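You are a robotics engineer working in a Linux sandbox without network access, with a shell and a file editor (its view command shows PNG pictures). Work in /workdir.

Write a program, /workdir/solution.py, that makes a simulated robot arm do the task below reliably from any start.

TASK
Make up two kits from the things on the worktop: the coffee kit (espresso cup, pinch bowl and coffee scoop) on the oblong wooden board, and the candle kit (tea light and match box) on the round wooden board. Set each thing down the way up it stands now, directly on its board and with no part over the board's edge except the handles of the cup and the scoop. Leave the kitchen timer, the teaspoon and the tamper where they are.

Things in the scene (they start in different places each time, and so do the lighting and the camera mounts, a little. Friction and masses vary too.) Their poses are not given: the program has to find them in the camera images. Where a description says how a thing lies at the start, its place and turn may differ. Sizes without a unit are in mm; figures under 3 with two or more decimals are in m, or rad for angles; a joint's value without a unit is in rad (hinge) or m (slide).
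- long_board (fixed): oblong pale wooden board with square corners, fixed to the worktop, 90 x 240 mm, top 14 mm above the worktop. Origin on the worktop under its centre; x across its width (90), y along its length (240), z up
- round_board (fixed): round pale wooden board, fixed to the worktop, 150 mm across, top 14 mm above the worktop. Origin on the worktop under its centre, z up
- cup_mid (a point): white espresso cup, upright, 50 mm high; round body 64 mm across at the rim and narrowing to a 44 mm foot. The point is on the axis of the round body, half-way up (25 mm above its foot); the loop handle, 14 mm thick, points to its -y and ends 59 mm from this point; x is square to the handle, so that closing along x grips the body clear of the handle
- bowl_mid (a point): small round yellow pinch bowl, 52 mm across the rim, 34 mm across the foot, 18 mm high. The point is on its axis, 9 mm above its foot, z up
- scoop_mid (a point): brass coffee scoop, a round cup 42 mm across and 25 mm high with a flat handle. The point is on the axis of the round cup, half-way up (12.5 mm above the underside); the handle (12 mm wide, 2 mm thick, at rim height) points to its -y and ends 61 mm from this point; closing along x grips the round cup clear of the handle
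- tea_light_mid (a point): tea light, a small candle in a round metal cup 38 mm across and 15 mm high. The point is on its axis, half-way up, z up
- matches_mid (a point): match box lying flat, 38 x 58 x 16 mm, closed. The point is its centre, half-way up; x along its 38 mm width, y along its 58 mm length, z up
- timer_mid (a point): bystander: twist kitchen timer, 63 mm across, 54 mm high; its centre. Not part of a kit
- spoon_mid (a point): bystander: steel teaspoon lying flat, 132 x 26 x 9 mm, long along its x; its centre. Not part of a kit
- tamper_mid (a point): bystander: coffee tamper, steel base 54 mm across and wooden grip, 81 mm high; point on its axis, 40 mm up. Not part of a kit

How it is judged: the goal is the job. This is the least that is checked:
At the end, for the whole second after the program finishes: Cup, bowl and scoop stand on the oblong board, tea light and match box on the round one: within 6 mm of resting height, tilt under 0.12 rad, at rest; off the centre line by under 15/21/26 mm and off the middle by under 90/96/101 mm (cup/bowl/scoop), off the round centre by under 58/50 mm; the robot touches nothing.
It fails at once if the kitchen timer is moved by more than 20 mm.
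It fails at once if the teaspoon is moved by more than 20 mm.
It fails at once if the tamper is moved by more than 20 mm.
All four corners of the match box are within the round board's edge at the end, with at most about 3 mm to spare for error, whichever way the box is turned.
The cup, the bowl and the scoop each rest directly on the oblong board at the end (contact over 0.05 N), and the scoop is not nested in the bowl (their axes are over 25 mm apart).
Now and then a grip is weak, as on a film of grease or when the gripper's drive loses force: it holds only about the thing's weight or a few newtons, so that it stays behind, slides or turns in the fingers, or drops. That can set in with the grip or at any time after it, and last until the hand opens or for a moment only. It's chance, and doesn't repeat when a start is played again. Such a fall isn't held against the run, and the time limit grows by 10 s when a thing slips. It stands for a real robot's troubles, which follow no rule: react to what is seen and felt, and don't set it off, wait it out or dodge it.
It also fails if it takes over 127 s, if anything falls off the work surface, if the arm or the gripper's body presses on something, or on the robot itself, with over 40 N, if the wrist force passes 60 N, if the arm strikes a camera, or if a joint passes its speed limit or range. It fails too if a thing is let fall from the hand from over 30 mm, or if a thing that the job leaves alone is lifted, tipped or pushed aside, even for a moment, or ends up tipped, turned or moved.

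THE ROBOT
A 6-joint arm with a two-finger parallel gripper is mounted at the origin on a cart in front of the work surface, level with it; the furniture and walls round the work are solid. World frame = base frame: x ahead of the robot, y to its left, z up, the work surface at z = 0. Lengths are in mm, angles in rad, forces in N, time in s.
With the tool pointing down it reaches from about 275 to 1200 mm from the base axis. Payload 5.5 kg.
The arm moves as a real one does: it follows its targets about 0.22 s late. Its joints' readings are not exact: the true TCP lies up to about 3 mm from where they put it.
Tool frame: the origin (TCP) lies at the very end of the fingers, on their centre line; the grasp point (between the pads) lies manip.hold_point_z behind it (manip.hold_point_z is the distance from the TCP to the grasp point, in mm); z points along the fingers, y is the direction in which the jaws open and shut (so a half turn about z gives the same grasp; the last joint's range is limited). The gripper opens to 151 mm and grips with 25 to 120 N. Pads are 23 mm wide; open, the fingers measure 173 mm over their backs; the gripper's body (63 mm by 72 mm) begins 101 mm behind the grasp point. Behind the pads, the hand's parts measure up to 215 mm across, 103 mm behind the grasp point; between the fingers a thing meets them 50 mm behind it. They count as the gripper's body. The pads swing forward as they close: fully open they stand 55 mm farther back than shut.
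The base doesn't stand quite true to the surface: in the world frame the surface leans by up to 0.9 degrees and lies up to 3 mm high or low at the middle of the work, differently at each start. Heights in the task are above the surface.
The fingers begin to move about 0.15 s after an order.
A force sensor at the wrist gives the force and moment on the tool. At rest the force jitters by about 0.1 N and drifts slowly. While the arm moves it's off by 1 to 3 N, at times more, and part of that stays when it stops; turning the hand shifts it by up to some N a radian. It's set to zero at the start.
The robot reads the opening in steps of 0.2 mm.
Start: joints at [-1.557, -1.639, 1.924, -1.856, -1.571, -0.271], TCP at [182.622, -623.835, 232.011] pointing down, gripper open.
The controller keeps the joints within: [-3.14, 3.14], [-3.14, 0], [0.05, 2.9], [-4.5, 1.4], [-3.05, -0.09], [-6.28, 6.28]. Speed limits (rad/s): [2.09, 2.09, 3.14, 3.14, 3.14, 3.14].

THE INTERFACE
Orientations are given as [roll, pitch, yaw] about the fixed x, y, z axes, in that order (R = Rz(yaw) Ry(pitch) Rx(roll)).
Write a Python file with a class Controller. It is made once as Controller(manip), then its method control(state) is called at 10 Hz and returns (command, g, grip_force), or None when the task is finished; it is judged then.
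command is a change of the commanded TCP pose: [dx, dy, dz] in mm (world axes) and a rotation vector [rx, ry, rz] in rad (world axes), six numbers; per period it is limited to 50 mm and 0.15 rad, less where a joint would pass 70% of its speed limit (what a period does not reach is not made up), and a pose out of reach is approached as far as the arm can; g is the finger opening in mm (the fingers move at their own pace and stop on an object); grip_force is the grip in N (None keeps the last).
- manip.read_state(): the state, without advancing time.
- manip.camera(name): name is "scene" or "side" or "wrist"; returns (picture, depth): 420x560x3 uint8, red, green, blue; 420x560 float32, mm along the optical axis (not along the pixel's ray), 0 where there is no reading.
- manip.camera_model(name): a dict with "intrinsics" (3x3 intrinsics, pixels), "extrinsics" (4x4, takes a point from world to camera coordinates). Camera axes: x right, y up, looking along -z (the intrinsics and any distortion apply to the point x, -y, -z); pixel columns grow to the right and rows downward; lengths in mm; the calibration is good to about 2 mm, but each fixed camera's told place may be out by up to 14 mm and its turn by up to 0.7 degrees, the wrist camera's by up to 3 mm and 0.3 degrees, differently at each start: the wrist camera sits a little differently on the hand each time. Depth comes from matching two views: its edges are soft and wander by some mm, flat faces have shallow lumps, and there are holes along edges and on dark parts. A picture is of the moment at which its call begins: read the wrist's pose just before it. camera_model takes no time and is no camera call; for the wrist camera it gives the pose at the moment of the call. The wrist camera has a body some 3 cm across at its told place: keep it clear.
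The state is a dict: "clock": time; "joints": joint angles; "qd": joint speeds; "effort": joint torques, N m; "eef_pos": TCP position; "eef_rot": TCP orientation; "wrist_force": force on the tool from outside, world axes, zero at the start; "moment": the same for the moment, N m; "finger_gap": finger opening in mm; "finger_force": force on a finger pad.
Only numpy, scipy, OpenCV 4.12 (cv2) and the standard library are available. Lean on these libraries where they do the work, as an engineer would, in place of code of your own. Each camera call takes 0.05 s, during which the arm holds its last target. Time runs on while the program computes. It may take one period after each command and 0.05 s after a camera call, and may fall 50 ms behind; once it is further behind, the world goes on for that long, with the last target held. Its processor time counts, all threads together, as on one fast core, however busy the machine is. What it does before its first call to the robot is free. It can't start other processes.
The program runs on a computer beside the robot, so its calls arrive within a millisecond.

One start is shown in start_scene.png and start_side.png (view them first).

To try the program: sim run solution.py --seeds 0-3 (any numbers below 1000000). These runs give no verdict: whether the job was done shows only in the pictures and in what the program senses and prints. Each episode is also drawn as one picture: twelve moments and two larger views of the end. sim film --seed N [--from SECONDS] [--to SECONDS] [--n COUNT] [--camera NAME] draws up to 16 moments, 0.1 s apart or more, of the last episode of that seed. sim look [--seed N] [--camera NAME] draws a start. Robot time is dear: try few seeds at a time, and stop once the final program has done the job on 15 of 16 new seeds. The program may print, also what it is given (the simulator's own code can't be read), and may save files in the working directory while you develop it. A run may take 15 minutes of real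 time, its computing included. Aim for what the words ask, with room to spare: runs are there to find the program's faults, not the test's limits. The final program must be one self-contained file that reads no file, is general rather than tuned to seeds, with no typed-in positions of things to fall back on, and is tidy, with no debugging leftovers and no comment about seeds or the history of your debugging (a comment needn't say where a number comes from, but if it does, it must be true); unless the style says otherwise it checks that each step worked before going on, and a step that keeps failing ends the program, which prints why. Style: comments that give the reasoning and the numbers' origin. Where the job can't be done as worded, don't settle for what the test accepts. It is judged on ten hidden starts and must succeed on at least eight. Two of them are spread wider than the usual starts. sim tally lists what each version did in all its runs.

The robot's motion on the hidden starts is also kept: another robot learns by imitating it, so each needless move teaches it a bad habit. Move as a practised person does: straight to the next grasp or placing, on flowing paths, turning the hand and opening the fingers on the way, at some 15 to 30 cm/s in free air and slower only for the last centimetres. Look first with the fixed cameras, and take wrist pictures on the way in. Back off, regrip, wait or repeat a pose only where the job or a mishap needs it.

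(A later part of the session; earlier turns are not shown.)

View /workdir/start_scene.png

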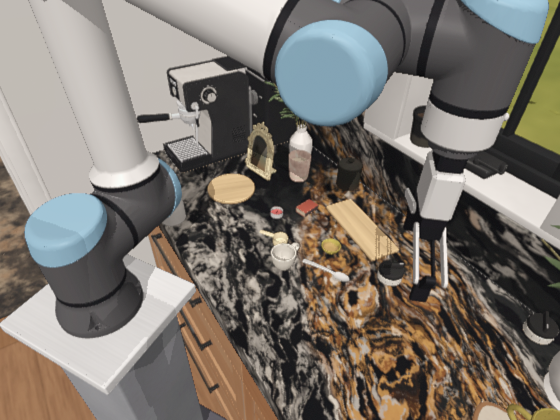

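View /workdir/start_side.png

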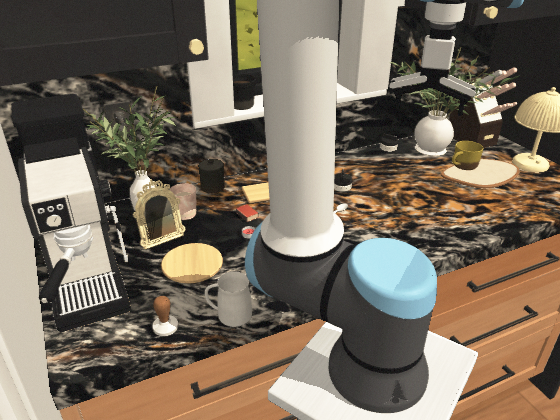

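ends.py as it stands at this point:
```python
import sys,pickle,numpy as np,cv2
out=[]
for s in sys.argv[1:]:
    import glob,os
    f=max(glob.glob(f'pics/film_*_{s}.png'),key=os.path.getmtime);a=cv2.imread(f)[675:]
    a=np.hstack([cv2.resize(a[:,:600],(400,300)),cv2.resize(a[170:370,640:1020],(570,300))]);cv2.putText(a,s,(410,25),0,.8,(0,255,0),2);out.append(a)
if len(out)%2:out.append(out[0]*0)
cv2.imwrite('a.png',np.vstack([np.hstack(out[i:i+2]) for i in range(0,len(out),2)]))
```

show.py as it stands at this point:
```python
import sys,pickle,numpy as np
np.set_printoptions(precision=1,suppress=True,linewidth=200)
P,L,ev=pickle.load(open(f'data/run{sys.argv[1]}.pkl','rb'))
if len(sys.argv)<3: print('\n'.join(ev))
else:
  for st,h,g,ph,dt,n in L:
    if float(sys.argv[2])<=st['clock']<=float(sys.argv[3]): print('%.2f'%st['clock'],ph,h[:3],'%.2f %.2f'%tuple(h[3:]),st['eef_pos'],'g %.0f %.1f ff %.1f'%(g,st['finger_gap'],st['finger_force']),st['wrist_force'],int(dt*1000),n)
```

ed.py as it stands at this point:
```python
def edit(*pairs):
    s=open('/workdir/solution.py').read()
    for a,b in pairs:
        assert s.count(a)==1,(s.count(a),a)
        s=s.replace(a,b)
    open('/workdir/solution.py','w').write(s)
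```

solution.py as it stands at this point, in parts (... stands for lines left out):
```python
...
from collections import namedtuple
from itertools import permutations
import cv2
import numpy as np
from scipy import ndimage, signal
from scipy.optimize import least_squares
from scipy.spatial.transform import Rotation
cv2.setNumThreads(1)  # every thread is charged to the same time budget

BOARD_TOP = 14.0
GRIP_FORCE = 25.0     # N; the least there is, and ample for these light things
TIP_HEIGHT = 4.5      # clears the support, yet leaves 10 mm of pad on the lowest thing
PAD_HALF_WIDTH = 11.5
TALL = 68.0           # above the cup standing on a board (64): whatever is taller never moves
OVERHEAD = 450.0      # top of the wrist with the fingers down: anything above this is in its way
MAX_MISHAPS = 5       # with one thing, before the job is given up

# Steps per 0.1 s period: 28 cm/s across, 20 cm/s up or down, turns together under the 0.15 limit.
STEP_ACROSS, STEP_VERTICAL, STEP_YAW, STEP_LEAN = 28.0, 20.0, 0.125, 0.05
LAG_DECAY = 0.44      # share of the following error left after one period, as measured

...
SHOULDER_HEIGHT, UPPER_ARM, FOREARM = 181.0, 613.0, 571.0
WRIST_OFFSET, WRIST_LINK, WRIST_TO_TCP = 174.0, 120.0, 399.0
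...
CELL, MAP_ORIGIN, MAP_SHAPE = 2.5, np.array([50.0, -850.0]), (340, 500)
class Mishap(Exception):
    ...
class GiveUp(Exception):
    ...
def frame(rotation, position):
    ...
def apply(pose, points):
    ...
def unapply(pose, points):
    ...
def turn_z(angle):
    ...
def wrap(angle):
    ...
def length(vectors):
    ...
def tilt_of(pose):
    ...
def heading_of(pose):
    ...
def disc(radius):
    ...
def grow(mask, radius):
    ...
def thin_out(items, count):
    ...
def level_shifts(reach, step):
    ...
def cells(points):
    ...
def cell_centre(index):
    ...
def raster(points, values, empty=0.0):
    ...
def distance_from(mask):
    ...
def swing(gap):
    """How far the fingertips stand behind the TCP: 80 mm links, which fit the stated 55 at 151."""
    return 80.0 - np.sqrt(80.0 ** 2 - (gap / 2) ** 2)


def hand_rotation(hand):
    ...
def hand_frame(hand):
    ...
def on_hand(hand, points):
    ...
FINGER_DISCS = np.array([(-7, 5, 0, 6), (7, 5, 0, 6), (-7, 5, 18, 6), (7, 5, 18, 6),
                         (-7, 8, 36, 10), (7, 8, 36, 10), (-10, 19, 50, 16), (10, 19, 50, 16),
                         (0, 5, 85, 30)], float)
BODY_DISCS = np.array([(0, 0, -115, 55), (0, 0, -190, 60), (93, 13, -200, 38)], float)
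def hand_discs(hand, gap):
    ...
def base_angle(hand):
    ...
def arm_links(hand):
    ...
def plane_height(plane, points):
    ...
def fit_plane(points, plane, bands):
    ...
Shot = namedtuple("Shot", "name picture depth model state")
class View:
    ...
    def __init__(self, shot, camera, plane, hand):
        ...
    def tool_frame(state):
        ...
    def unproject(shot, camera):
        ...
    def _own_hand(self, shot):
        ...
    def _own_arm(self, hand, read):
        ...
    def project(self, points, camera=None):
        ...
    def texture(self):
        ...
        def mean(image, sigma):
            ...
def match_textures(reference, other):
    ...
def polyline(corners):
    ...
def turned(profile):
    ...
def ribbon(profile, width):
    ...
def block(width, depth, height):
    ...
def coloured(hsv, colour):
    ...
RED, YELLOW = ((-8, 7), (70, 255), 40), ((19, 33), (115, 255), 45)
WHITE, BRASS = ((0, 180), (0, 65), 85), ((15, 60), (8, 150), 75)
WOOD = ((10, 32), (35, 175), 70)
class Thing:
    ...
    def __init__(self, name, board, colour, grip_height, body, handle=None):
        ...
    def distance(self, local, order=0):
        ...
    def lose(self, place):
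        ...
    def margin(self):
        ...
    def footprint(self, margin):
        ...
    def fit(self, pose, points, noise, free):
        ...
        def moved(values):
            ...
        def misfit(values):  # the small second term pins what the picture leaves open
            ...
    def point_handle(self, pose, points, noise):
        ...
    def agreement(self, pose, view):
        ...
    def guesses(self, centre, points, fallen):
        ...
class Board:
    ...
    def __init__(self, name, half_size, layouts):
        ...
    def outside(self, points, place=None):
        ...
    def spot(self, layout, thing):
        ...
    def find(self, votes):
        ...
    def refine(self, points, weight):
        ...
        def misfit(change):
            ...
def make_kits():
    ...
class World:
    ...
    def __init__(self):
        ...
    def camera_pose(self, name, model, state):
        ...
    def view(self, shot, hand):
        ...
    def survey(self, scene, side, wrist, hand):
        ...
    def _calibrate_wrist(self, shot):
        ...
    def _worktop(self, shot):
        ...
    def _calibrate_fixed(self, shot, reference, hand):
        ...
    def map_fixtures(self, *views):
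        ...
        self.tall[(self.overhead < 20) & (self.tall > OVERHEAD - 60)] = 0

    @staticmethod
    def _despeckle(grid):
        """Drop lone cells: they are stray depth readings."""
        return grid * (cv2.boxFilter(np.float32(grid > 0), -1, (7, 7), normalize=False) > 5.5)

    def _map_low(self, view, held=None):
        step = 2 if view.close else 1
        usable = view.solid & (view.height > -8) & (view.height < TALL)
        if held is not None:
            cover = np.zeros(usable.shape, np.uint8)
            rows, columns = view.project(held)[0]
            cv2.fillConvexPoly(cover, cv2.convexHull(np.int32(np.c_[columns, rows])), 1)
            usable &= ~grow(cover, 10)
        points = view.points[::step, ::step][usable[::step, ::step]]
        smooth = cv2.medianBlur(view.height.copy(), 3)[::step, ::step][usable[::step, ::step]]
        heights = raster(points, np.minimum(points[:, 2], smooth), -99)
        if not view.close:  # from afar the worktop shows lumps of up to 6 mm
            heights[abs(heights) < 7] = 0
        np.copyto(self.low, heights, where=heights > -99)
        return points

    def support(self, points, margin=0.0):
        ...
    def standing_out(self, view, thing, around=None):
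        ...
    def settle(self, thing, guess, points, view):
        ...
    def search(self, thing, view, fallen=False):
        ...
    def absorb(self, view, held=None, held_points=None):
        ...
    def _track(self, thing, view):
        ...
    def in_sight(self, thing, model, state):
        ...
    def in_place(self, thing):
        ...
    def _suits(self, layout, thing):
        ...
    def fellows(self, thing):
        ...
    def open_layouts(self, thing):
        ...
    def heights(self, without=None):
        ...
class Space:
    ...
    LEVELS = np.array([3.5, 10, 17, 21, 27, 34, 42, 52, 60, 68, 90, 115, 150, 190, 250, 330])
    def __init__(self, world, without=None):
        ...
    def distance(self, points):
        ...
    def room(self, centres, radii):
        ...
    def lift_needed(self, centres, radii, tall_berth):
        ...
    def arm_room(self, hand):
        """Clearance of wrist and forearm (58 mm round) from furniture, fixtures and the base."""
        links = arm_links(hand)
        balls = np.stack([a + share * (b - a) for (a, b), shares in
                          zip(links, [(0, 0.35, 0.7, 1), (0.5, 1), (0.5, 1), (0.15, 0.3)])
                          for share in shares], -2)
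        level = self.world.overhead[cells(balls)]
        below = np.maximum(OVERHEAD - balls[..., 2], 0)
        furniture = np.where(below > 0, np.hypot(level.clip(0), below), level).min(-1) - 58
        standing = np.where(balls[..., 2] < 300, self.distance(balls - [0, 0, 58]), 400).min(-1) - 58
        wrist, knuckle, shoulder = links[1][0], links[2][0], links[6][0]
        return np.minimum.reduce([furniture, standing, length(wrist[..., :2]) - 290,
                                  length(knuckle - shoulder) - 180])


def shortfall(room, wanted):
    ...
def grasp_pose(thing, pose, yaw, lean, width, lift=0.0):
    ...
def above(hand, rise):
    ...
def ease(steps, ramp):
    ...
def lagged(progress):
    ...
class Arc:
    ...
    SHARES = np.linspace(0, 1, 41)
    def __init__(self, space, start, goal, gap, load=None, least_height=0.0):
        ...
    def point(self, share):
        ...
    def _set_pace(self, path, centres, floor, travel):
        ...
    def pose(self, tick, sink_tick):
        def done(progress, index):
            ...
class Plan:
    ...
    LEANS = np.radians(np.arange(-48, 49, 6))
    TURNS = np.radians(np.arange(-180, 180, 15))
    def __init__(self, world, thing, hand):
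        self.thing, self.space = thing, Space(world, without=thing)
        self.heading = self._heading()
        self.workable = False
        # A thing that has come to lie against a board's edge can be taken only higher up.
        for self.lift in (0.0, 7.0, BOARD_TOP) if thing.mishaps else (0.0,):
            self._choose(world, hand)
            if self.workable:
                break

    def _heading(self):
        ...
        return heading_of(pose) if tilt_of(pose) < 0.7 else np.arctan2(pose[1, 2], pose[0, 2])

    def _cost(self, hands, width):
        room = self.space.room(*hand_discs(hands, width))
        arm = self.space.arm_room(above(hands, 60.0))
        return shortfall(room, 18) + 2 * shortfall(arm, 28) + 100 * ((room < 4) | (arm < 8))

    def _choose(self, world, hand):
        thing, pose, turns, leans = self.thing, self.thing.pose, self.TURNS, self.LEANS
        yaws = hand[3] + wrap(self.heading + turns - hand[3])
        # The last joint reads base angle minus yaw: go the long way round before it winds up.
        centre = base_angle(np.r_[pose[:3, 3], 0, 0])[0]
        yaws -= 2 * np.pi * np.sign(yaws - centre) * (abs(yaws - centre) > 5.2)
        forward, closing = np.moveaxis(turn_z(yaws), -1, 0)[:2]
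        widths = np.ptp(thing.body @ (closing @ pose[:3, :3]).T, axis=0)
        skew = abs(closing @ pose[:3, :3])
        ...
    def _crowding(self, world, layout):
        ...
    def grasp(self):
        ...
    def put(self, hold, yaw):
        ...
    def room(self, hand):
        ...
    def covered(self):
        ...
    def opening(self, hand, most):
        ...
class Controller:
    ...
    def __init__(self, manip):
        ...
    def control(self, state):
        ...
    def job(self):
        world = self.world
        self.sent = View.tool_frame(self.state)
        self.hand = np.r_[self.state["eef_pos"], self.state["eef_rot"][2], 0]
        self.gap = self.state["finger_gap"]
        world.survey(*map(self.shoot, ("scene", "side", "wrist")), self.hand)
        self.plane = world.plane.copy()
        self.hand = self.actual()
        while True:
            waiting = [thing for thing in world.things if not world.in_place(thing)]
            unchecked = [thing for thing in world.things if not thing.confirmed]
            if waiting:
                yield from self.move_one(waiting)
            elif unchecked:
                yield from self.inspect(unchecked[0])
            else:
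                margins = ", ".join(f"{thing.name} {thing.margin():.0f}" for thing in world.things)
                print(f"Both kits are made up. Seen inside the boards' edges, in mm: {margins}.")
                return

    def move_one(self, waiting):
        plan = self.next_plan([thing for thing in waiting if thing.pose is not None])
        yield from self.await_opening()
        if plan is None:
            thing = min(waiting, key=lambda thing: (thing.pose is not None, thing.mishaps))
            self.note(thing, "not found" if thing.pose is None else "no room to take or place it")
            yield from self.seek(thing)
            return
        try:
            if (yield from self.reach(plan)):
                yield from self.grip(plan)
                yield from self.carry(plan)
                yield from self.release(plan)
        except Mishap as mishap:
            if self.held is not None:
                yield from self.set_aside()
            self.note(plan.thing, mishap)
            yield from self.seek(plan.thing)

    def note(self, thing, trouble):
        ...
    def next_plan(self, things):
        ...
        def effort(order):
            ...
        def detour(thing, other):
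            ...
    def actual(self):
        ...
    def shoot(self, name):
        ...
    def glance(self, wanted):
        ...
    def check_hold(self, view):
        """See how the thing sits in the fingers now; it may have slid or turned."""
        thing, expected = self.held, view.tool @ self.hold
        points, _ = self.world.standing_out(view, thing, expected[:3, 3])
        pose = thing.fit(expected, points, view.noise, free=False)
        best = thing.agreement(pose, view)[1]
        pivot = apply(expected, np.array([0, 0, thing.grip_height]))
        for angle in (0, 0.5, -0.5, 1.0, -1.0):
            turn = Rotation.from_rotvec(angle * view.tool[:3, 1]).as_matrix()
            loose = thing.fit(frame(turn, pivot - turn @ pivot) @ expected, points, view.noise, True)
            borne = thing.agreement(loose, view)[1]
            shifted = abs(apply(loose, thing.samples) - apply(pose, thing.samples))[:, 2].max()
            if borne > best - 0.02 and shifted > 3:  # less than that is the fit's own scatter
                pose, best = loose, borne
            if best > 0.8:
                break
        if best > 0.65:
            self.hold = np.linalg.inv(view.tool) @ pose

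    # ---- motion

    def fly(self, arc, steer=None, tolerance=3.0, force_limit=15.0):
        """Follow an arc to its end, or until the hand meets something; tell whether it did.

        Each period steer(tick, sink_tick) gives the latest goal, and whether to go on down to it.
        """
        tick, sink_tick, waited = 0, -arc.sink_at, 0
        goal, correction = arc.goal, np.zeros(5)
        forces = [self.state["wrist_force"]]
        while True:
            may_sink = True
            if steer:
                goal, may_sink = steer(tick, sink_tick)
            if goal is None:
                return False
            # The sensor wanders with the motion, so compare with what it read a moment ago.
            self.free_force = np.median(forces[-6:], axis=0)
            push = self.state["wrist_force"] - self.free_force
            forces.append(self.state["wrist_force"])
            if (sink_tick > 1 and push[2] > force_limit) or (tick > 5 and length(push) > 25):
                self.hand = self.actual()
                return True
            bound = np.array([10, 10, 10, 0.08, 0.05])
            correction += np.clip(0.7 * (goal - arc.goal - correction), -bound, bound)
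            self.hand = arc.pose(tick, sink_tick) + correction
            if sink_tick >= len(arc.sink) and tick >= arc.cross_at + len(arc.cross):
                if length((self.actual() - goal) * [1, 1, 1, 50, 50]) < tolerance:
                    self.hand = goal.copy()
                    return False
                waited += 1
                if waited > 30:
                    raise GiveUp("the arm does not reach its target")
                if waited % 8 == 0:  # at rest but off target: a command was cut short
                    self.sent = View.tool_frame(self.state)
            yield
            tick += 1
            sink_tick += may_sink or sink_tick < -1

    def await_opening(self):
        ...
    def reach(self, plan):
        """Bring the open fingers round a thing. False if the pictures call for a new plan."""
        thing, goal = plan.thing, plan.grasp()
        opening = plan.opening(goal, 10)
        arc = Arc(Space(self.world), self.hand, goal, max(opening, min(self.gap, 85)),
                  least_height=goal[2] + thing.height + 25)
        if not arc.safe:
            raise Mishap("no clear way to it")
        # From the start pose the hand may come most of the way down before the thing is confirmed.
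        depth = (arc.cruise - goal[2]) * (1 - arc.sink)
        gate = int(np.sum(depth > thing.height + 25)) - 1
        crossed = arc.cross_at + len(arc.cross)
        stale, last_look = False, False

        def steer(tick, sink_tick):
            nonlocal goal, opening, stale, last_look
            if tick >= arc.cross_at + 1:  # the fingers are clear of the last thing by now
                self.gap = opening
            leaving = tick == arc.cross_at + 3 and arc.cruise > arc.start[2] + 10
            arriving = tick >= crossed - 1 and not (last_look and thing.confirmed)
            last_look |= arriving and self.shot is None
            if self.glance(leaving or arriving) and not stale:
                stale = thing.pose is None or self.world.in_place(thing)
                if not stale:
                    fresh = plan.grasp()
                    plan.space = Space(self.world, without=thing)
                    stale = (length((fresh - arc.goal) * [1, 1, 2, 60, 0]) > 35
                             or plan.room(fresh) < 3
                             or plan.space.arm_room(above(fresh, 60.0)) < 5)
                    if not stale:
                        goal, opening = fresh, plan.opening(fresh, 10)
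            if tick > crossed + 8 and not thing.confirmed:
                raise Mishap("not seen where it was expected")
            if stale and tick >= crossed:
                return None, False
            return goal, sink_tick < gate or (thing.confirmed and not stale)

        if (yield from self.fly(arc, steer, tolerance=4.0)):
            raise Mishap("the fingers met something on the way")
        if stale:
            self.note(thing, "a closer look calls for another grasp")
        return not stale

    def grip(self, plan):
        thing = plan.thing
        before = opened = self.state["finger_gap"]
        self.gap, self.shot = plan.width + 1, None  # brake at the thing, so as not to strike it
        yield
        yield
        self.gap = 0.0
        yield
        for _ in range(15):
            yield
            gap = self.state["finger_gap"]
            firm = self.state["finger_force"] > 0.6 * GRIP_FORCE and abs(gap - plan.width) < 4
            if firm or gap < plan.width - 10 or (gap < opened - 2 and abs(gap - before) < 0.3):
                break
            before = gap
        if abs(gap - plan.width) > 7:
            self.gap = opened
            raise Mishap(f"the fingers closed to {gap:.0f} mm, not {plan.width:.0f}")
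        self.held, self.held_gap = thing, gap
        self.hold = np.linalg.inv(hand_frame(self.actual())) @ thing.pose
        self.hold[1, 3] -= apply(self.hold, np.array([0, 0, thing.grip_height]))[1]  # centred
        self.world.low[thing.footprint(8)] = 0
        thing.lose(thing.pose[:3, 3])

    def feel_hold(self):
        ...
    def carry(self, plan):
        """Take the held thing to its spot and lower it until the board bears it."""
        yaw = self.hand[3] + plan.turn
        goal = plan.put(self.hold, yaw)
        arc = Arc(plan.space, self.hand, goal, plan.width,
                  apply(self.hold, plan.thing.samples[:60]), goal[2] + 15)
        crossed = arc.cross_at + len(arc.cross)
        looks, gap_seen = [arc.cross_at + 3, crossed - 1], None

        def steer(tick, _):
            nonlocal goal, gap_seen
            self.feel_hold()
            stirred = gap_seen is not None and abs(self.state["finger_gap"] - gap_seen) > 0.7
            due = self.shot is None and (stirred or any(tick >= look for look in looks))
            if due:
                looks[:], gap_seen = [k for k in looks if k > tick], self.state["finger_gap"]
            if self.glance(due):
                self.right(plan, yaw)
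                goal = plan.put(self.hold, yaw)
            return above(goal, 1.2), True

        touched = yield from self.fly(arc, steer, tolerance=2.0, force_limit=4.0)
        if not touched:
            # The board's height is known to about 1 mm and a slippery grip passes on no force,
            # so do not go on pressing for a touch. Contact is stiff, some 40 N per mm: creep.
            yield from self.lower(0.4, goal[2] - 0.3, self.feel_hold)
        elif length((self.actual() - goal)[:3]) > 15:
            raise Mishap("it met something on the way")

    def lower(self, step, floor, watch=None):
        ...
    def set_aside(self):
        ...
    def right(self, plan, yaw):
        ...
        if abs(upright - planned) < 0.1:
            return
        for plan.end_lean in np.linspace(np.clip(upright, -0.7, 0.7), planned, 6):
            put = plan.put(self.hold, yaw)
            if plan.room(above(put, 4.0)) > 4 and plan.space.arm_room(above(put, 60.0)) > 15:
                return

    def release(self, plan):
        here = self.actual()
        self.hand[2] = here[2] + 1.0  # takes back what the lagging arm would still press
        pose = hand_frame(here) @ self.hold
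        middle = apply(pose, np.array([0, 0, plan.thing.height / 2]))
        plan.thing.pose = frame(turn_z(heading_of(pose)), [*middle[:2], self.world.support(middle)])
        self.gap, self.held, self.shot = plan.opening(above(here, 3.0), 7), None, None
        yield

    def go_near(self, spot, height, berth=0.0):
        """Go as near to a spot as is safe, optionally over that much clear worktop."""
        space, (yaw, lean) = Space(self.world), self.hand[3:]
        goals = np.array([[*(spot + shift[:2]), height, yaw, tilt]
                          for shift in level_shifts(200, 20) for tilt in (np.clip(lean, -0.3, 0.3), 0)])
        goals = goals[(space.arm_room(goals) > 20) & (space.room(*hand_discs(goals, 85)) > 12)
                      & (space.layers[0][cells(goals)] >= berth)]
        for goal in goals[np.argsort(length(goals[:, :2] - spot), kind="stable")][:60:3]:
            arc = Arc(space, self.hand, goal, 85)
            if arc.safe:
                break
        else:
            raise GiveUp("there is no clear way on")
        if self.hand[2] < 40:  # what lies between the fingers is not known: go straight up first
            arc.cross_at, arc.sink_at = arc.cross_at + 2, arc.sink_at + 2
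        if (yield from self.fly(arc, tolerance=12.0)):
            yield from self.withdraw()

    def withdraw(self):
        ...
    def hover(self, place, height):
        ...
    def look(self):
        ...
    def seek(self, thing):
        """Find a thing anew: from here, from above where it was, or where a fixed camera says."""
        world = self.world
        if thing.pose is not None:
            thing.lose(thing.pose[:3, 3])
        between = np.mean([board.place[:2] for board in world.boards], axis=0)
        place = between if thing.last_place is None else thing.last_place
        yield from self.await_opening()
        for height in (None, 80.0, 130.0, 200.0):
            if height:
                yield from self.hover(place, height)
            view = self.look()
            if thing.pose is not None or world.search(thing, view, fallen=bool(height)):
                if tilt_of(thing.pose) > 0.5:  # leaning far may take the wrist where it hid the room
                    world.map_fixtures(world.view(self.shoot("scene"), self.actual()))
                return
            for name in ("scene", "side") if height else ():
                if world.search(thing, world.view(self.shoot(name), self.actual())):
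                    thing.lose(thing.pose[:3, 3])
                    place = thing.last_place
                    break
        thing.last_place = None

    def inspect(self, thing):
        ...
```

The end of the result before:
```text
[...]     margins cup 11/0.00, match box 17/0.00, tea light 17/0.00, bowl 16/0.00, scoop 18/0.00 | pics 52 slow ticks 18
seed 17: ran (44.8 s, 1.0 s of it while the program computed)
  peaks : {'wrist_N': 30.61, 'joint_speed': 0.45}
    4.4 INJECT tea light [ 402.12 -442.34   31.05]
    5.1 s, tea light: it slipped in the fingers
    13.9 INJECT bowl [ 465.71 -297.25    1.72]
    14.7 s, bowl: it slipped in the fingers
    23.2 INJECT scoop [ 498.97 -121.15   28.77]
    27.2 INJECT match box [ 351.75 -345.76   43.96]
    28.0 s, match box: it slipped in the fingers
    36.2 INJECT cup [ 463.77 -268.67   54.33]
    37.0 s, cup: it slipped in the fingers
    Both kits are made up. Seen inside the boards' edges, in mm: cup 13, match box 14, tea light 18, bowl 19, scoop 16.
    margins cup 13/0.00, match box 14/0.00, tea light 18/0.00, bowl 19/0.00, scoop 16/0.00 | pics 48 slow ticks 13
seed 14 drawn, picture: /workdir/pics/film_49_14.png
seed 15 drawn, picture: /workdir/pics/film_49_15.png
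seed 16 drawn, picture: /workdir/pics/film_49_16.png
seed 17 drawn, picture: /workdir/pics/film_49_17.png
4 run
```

```bash
cd /workdir; python3 ends.py 14 15 16 17; python3 show.py 15 | sed -n '/^2[89]\./,$p' | grep -v hold; python3 show.py 16 | head -8; python3 show.py 16 5.4 6.9; sim film --seed 15 --from 29 --to 55 --n 16 --camera wrist
```

View /workdir/a.png

View /workdir/pics/part_2_15.png

```text
29.74   sought scoop (array([ 563.24, -313.08,   14.  ]), np.float64(0.0))
29.74 PLAN scoop [ 564.78 -313.43   16.91   -0.22   -0.1 ] turn 0.26 endlean -0.10 cost 1.3 room 46.0
31.43 PLAN scoop [ 557.82 -308.19   16.91   -0.41   -0.1 ] turn 0.26 endlean -0.10 cost 0.8 room 47.9
32.77   gripped 39.6 [ 557.43 -308.55   17.24   -0.41   -0.11] [-2.21 -0.    3.02]
34.48   release [ 555.73 -351.58   17.5    -0.15   -0.11] foot 14.3 F [-1.11  0.98  5.87]
34.77 PLAN cup [ 384.11 -397.     10.93   -0.71    0.42] turn 0.00 endlean 0.42 cost 9.3 room 9.5
37.88   sought cup (array([ 396.87, -390.34,   18.96]), np.float64(1.27))
37.88 PLAN cup [ 386.03 -428.03    8.44   -0.16   -0.63] turn -0.79 endlean 0.42 cost 15.9 room 7.5
41.69   gripped 66.8 [ 386.02 -427.82    8.39   -0.16   -0.63] [ 10.13 -38.92  -5.7 ]
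45.59   release [ 425.23 -450.55   28.9    -0.94    0.47] foot 24.5 F [ 0.12 -0.09  0.28]
48.89   sought tea light (array([ 332.53, -457.69,    0.  ]), np.float64(0.0))
48.89 PLAN cup [ 425.24 -461.01   31.31   -2.5     0.21] turn -0.26 endlean -0.52 cost 4.1 room 20.0
51.65   gripped 60.7 [ 425.34 -461.16   31.54   -2.5     0.21] [-21.73  -4.38  13.05]
54.65   release [ 425.79 -457.79   37.79   -2.76   -0.52] foot 15.5 F [0.03 0.   0.15]
54.95 PLAN tea light [ 332.53 -457.69    2.21   -2.63    0.  ] turn 0.00 endlean 0.00 cost 1.8 room 17.0
57.55   gripped 35.5 [ 335.56 -458.98    2.47   -2.63   -0.  ] [-0.08 -0.    2.47]
59.6   sought tea light (array([ 380.56, -292.69,    0.  ]), np.float64(0.0))
59.6 PLAN tea light [ 380.56 -292.69    2.21   -2.6     0.  ] turn 0.00 endlean 0.00 cost 1.2 room 71.4
61.46   gripped 35.5 [ 381.99 -292.9     2.51   -2.6    -0.  ] [ 0.   -0.    2.51]
64.46   release [497.62  35.69  16.15  -2.6   -0.  ] foot 13.6 F [ 0.02 -0.04  0.31]
0.0 PLAN cup [ 437.32 -341.59   18.4    -1.75    0.  ] turn 0.00 endlean 0.00 cost 1.7 room 17.0
3.73   gripped 60.7 [ 434.28 -341.86   18.69   -1.65   -0.  ] [-0.19 -0.   18.69]
4.28   hold [-0.41 -0.3   0.  ] tilt 0.00 [0.86 0.93] gap 60.7
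5.12   hold [-0.04 -0.04 -0.  ] tilt 0.00 [0.86 0.94] gap 60.7
5.78   hold [ 0.04 -0.05 -0.  ] tilt 0.00 [0.86 0.92] gap 65.7
6.03   hold [16.42 -0.02  8.4 ] tilt 0.28 [0.94 0.69] gap 60.9
11.03   sought cup (array([467.45, 177.96,   0.  ]), np.float64(0.0))
11.03 PLAN tea light [ 359.88 -276.64    2.21   -1.73    0.  ] turn 0.00 endlean 0.00 cost 2.3 room 64.0
5.42 carry [520.6   5.4  48.9] -1.65 0.00 [469.8 -59.8  52.7] g 0 60.7 ff 26.9 [-1.3  0.2 -2. ] 0 8
5.53 carry [538.6  22.   48.9] -1.65 0.00 [484.4 -39.4  52.6] g 0 60.7 ff 26.9 [-1.1 -0.1 -1.9] 0 8
5.62 carry [549.6  31.4  47.6] -1.65 0.00 [501.  -19.4  52.6] g 0 60.7 ff 26.9 [-0.8 -0.4 -1. ] 12 9
5.78 carry [551.2  35.   43.9] -1.65 0.00 [524.8   6.1  52.6] g 0 65.7 ff 0.0 [-1.4  0.8  0.7] 87 9
5.88 carry [550.8  35.3  38.9] -1.65 0.00 [536.4  18.   51.8] g 0 65.7 ff 0.1 [0.2 0.6 0. ] 9 10
6.03 carry [547.8  28.5  47.7] -1.65 -0.00 [547.8  28.5  49.8] g 0 60.9 ff 22.1 [-3.7 -2.5 32.4] 157 10
6.12 carry [547.8  28.5  51.1] -1.65 -0.00 [551.7  31.   48.5] g 0 60.9 ff 23.5 [-6.5 -3.3 41.7] 63 10
6.22 carry [544.   31.2  61.4] -1.65 -0.00 [551.5  30.7  48.7] g 0 60.7 ff 24.0 [ 3.4  0.3 12.8] 0 10
6.33 carry [530.8  41.   75.1] -1.65 -0.00 [548.7  30.1  49.8] g 0 60.5 ff 27.0 [-0.3 -0.4 -2.5] 0 10
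6.42 carry [510.9  58.5  85.4] -1.65 -0.00 [546.   30.6  55. ] g 0 60.5 ff 27.0 [ 1.1 -1.5 -2.5] 0 10
6.53 carry [492.3  79.9  88.8] -1.65 -0.00 [539.8  34.9  64.4] g 0 60.5 ff 27.0 [ 1.2 -2.  -2.1] 0 10
6.62 carry [478.5 102.2  88.8] -1.65 -0.00 [527.9  45.   74.9] g 0 60.5 ff 27.0 [ 0.2 -1.6 -1.5] 0 10
6.72 carry [469.5 125.6  88.8] -1.65 -0.00 [512.5  60.7  83. ] g 0 60.5 ff 27.0 [-1.1 -0.2 -0.7] 0 10
6.83 carry [465.2 150.   87.6] -1.65 -0.00 [497.1  79.9  87.5] g 0 60.5 ff 27.0 [-0.2 -1.1 -1. ] 0 10
picture: /workdir/pics/part_2_15.png
```

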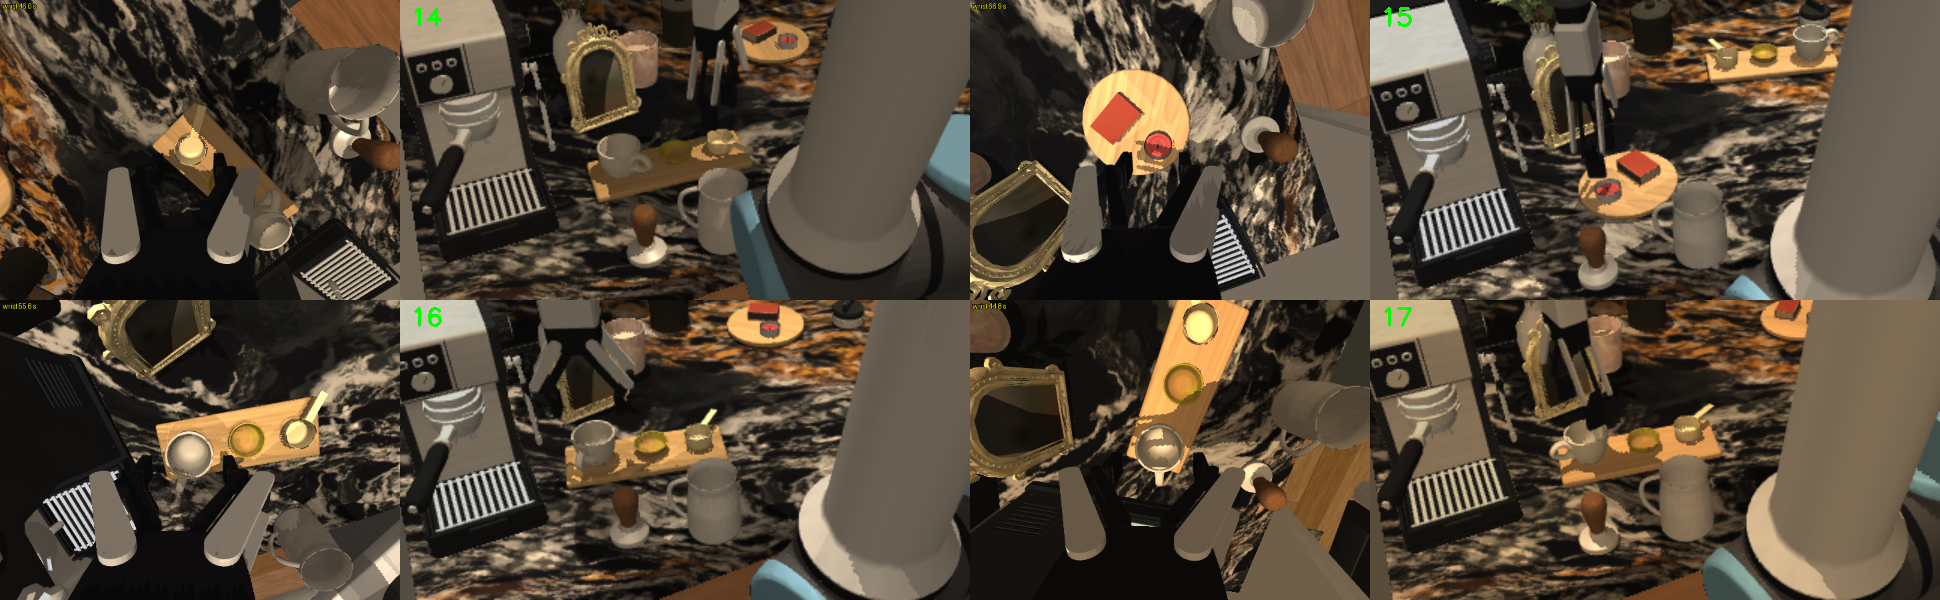

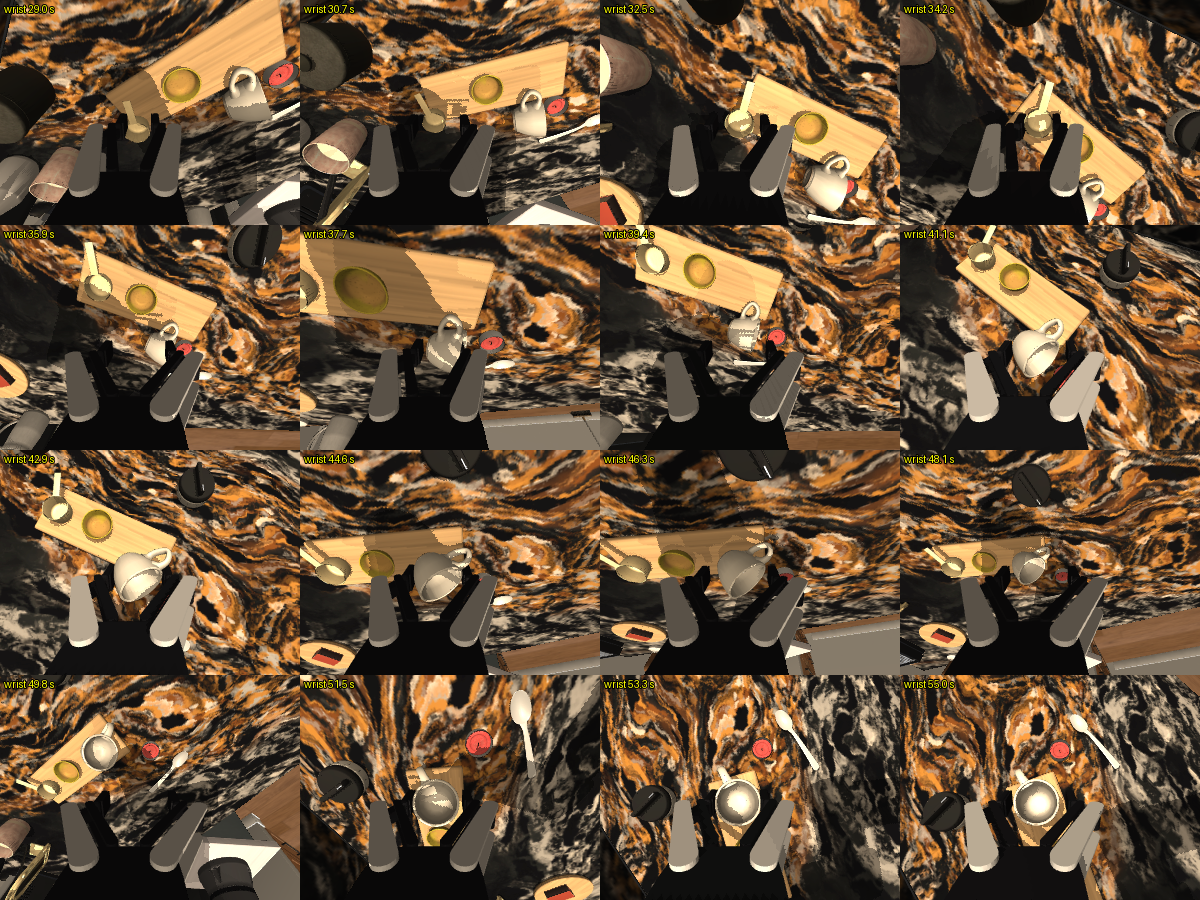

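```bash
cd /workdir; python3 - <<'E'
from ed import edit
edit(
('''            may_sink = True
            if steer:
                goal, may_sink = steer(tick, sink_tick)
            if goal is None:
                return False
''',''),
('''                self.hand = self.actual()
                return True
''','''                self.hand = above(self.actual(), 3.0)
                return True
            goal, may_sink = steer(tick, sink_tick) if steer else (goal, True)
            if goal is None:
                return False
'''),
('''        Each period steer(tick, sink_tick) gives the latest goal, and whether to go on down to it.
''','''        Each period steer(tick, sink_tick) gives the latest goal (None to break off) and whether
        to go on down to it.
'''),
('''        elif length((self.actual() - goal)[:3]) > 15:
''','''        elif abs(self.actual() - goal)[:3].max() > 22:  # too far off for that to be the board
'''),
('''        self.hand[2] = here[2] + 1.0  # takes back what the lagging arm would still press
''','''        self.hand[2] = max(self.hand[2], here[2] + 1)  # or the lagging arm would press on
'''),
('self.heading = self._heading()\n','self.heading, self.up = self._heading(), thing.pose[:3, 2]\n'),
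('''                             or plan.room(fresh) < 3
''','''                             or length(thing.pose[:3, 2] - plan.up) > 0.2
                             or plan.room(fresh) < 3
'''),
('''        arc = Arc(Space(self.world), self.hand, goal, max(opening, min(self.gap, 85)),
                  least_height=goal[2] + thing.height + 25)
''','''        over = max(apply(thing.pose, thing.samples)[:, 2].max() + 25, goal[2] + 20)
        arc = Arc(Space(self.world), self.hand, goal, max(opening, min(self.gap, 85)),
                  least_height=over)
'''),
('''        depth = (arc.cruise - goal[2]) * (1 - arc.sink)
        gate = int(np.sum(depth > thing.height + 25)) - 1
''','''        gate = int(np.sum(arc.cruise - (arc.cruise - goal[2]) * arc.sink > over)) - 1
'''),
('''    """How far the fingertips stand behind the TCP: 80 mm links, which fit the stated 55 at 151."""''',
 '''    """How far the fingertips stand behind the TCP; 80 mm links give about the stated 55."""'''),
('# top of the wrist with the fingers down: anything above this is in its way','# about the top of the wrist with the fingers on the worktop'),
('''        standing = np.where(balls[..., 2] < 300, self.distance(balls - [0, 0, 58]), 400).min(-1) - 58
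''','''        undersides = balls - [0, 0, 58]
        standing = np.where(balls[..., 2] < 300, self.distance(undersides), 400).min(-1) - 58
'''),
('''            loose = thing.fit(frame(turn, pivot - turn @ pivot) @ expected, points, view.noise, True)
''','''            guess = frame(turn, pivot - turn @ pivot) @ expected
            loose = thing.fit(guess, points, view.noise, free=True)
'''),
('''[[*(spot + shift[:2]), height, yaw, tilt]
                          for shift in level_shifts(200, 20) for''','''[[*(spot + shift[:2]), height, yaw, tilt]
                          for shift in level_shifts(200, 20)
                          for'''),
('''                if tilt_of(thing.pose) > 0.5:  # leaning far may take the wrist where it hid the room
''','''                # Standing it up means leaning far, perhaps to where the arm hid the room at first.
                if tilt_of(thing.pose) > 0.5:
'''),
('    def _map_low(self, view, held=None):\n','    def _map_low(self, view, held=None):\n        """Renew the height map where a view shows it, and return the points used."""\n'),
('    def grip(self, plan):\n','    def grip(self, plan):\n        """Close on the thing, and check by the opening that it is the thing that is held."""\n'),
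('    def release(self, plan):\n','    def release(self, plan):\n        """Let go. The thing counts as unconfirmed until a picture shows it standing there."""\n'),
('    def move_one(self, waiting):\n','    def move_one(self, waiting):\n        """Bring one of the waiting things to its board, or mend what prevents that."""\n'),
('    def _choose(self, world, hand):\n','''    def _choose(self, world, hand):
        """Price every layout, lean, grasp yaw and turn on the way; 100 or more rules one out."""
'''))
E
awk 'length>100{print FILENAME":"NR": "$0}' solution.py; python3 -m pyflakes solution.py 2>&1 | head; sed -n '/^class World/,/^class Space/p' solution.py | head -130; sim run solution.py --seeds 100-107 | grep -v -e printed: -e drawn | sed 's/(forces smoothed.*limit)//'; python3 ends.py $(seq 100 107)
```

View /workdir/a.png

```text
class World:
    """Everything learnt from the pictures so far."""

    def __init__(self):
        self.boards, self.things = make_kits()
        self.plane = np.zeros(3)
        self.mount_error = np.zeros(3)  # of the wrist camera, in the tool frame
        self.corrections = {}           # of the fixed cameras' told poses
        self.low = np.zeros(MAP_SHAPE, np.float32)   # heights, renewed by every wrist picture
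        self.tall = np.zeros(MAP_SHAPE, np.float32)  # heights of the fixtures
        self.overhead = np.ones(MAP_SHAPE)           # level distance to the wall furniture
        self.last_view = None
        self.ground = cell_centre(np.moveaxis(np.indices(MAP_SHAPE), 0, -1))

    def camera_pose(self, name, model, state):
        told = np.linalg.inv(model["extrinsics"])
        if name == "wrist":
            told[:3, 3] -= View.tool_frame(state)[:3, :3] @ self.mount_error
        return self.corrections.get(name, np.eye(4)) @ told

    def view(self, shot, hand):
        return View(shot, self.camera_pose(shot.name, shot.model, shot.state), self.plane, hand)

    def survey(self, scene, side, wrist, hand):
        """Bring the three cameras into agreement, then find boards, things and obstacles."""
        self._calibrate_wrist(wrist)
        self.plane = self._worktop(wrist)
        close = self.view(wrist, hand)
        wide = self._calibrate_fixed(scene, close, hand)
        other = self._calibrate_fixed(side, wide, hand)
        self.map_fixtures(wide, other)
        self._map_low(other)
        self._map_low(wide)
        wood, bare = np.zeros((2, *MAP_SHAPE), np.float32)
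        for view in (wide, other, close):
            raised = (abs(view.height - BOARD_TOP) < 7) & coloured(view.hsv, WOOD)
            for votes, mask in ((wood, raised), (bare, abs(view.height) < 6)):
                votes[grow(raster(view.points[view.valid & mask], 1), 1)] = 1
        for board in self.boards:
            board.find(wood - bare)
            board.refine(wide.points[wide.valid & (abs(wide.height) < 20)], 0.2)
        for view in (wide, other):
            for thing in self.things:
                if thing.pose is None and self.search(thing, view):
                    self.low[thing.footprint(20)] = 0  # its blurred image is no obstacle
        self.absorb(close)

    def _calibrate_wrist(self, shot):
        """Find how the camera sits from where it sees the gripper's housing and open links."""
        told = np.linalg.inv(shot.model["extrinsics"] @ View.tool_frame(shot.state))
        x, y, z = View.unproject(shot, told)[(shot.depth > 0) & (shot.depth < 160)].T
        housing = (z < -156) & (abs(y) < 45) & (x > 10)
        face = np.median(x[housing])
        links = (abs(abs(y) - 35) < 5) & (x > face + 1.5)
        seen = np.array([face, np.percentile(y[housing], [2, 98]).mean(), np.median(z[links])])
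        # The reference is the mean of these readings over 24 different mountings.
        self.mount_error = np.clip(np.nan_to_num(seen - (17.0, -0.6, -146.2)), -3, 3)

    def _worktop(self, shot):
        camera = self.camera_pose(shot.name, shot.model, shot.state)
        points = View.unproject(shot, camera)[::4, ::4][shot.depth[::4, ::4] > 0]
        return fit_plane(points[abs(length(points[:, :2]) - 550) < 300], np.zeros(3),
                         (35, 15, 8, 5, 3, 3))

    def _calibrate_fixed(self, shot, reference, hand):
        """Level a fixed camera on the worktop, then line it up by the stone's pattern."""
        seen = self._worktop(shot)
        tilt = Rotation.align_vectors([np.r_[-self.plane[:2], 1]], [np.r_[-seen[:2], 1]])[0]
        eye = np.linalg.inv(shot.model["extrinsics"])[:3, 3]
        level = frame(tilt.as_matrix(), eye - tilt.apply(eye))
        anchor = apply(level, np.array([0, 0, seen[2]]))
        level[2, 3] += plane_height(self.plane, anchor) - anchor[2]
        self.corrections[shot.name] = level
        self.corrections[shot.name] = match_textures(reference, self.view(shot, hand)) @ level
        return self.view(shot, hand)

    def map_fixtures(self, *views):
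        """Map what stands tall, and what hangs at the height of the wrist."""
        hanging = np.uint8(self.overhead < 0)
        for view in views:
            patches = ndimage.label(view.solid & (view.height > 20))[0]
            sizable = (np.bincount(patches.ravel()) > 25)[patches] & (patches > 0)
            points = view.points[sizable & (view.height > TALL) & (view.height < 800)]
            high = points[:, 2] > OVERHEAD
            self.tall = np.maximum(self.tall, self._despeckle(raster(points[~high],
                                                                     points[~high, 2])))
            faces = grow(self._despeckle(raster(points[high], 1)), 1).astype(np.uint8)
            hanging |= faces
            # Only a cupboard's front shows, but it is solid behind: fill a cupboard's depth.
            for outline in cv2.findContours(faces, cv2.RETR_EXTERNAL, cv2.CHAIN_APPROX_NONE)[0]:
                thickness, extent = sorted(cv2.minAreaRect(outline)[1])
                if extent * CELL > 150 and extent > 4 * thickness:
                    dy, dx, column, row = cv2.fitLine(outline, cv2.DIST_L1, 0, 0.01, 0.01).ravel()
                    behind = np.array([dy, -dx])
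                    behind *= np.sign(behind @ (cell_centre((row, column)) - view.camera[:2, 3]))
                    back = outline + np.int32(behind[::-1] * 300 / CELL)
                    for near, far in zip(outline[:, 0], back[:, 0]):
                        cv2.line(hanging, near.tolist(), far.tolist(), 1, 2)
        self.overhead = distance_from(hanging > 0) - distance_from(hanging == 0)
        self.tall[(self.overhead < 20) & (self.tall > OVERHEAD - 60)] = 0

    @staticmethod
    def _despeckle(grid):
        """Drop lone cells: they are stray depth readings."""
        return grid * (cv2.boxFilter(np.float32(grid > 0), -1, (7, 7), normalize=False) > 5.5)

    def _map_low(self, view, held=None):
        """Renew the height map where a view shows it, and return the points used."""
        step = 2 if view.close else 1
        usable = view.solid & (view.height > -8) & (view.height < TALL)
        if held is not None:
            cover = np.zeros(usable.shape, np.uint8)
            rows, columns = view.project(held)[0]
            cv2.fillConvexPoly(cover, cv2.convexHull(np.int32(np.c_[columns, rows])), 1)
            usable &= ~grow(cover, 10)
        points = view.points[::step, ::step][usable[::step, ::step]]
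        smooth = cv2.medianBlur(view.height.copy(), 3)[::step, ::step][usable[::step, ::step]]
        heights = raster(points, np.minimum(points[:, 2], smooth), -99)
        if not view.close:  # from afar the worktop shows lumps of up to 6 mm
            heights[abs(heights) < 7] = 0
        np.copyto(self.low, heights, where=heights > -99)
        return points

    def support(self, points, margin=0.0):
        """Height of the worktop or board under each point."""
        placed = [board.outside(points) < margin for board in self.boards]
        return BOARD_TOP * np.any(placed, 0)

    def standing_out(self, view, thing, around=None):
        """Points above worktop and boards that no other kit item explains, and their colours."""
seed 100: ran (43.2 s, 4.75 s of it while the program computed)
  peaks : {'wrist_N': 9.36, 'joint_speed': 0.36}
    26.1 s, scoop: a closer look calls for another grasp
    26.1 s, scoop: not found
    31.8 s, scoop: not found
    Both kits are made up. Seen inside the boards' edges, in mm: cup 12, match box 19, tea light 16, bowl 19, scoop 18.
seed 101: ran (46.18 s, 4.53 s of it while the program computed)
  peaks : {'wrist_N': 38.91, 'joint_speed': 0.36}
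    24.2 s, scoop: a closer look calls for another grasp
    24.2 s, scoop: not found
    31.4 s, scoop: not found
    39.0 s, scoop: it slipped in the fingers
    Both kits are made up. Seen inside the boards' edges, in mm: cup 4, match box 22, tea light 17, bowl 17, scoop 17.
seed 102: ran (29.12 s, 0.32 s of it while the program computed)
  peaks : {'wrist_N': 17.5, 'joint_speed': 0.52}
    Both kits are made up. Seen inside the boards' edges, in mm: cup 12, match box 18, tea light 16, bowl 16, scoop 15.
seed 103: ran (28.48 s, 0.48 s of it while the program computed)
  peaks : {'wrist_N': 9.83, 'joint_speed': 0.43}
    Both kits are made up. Seen inside the boards' edges, in mm: cup 13, match box 20, tea light 17, bowl 19, scoop 15.
seed 104: ran (29.97 s, 0.38 s of it while the program computed)
  peaks : {'wrist_N': 11.21, 'joint_speed': 0.43}
    Both kits are made up. Seen inside the boards' edges, in mm: cup 12, match box 20, tea light 17, bowl 18, scoop 16.
seed 105: ran (28.63 s, 0.43 s of it while the program computed)
  peaks : {'wrist_N': 8.74, 'joint_speed': 0.41}
    Both kits are made up. Seen inside the boards' edges, in mm: cup 12, match box 21, tea light 17, bowl 19, scoop 17.
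seed 106: ran (28.71 s, 0.46 s of it while the program computed)
  peaks : {'wrist_N': 8.61, 'joint_speed': 0.49}
    Both kits are made up. Seen inside the boards' edges, in mm: cup 10, match box 13, tea light 20, bowl 19, scoop 18.
seed 107: ran (43.03 s, 4.62 s of it while the program computed)
  peaks : {'wrist_N': 10.6, 'joint_speed': 0.4}
    25.9 s, scoop: a closer look calls for another grasp
    25.9 s, scoop: not found
    31.4 s, scoop: not found
    Both kits are made up. Seen inside the boards' edges, in mm: cup 11, match box 18, tea light 18, bowl 19, scoop 16.
8 run
```

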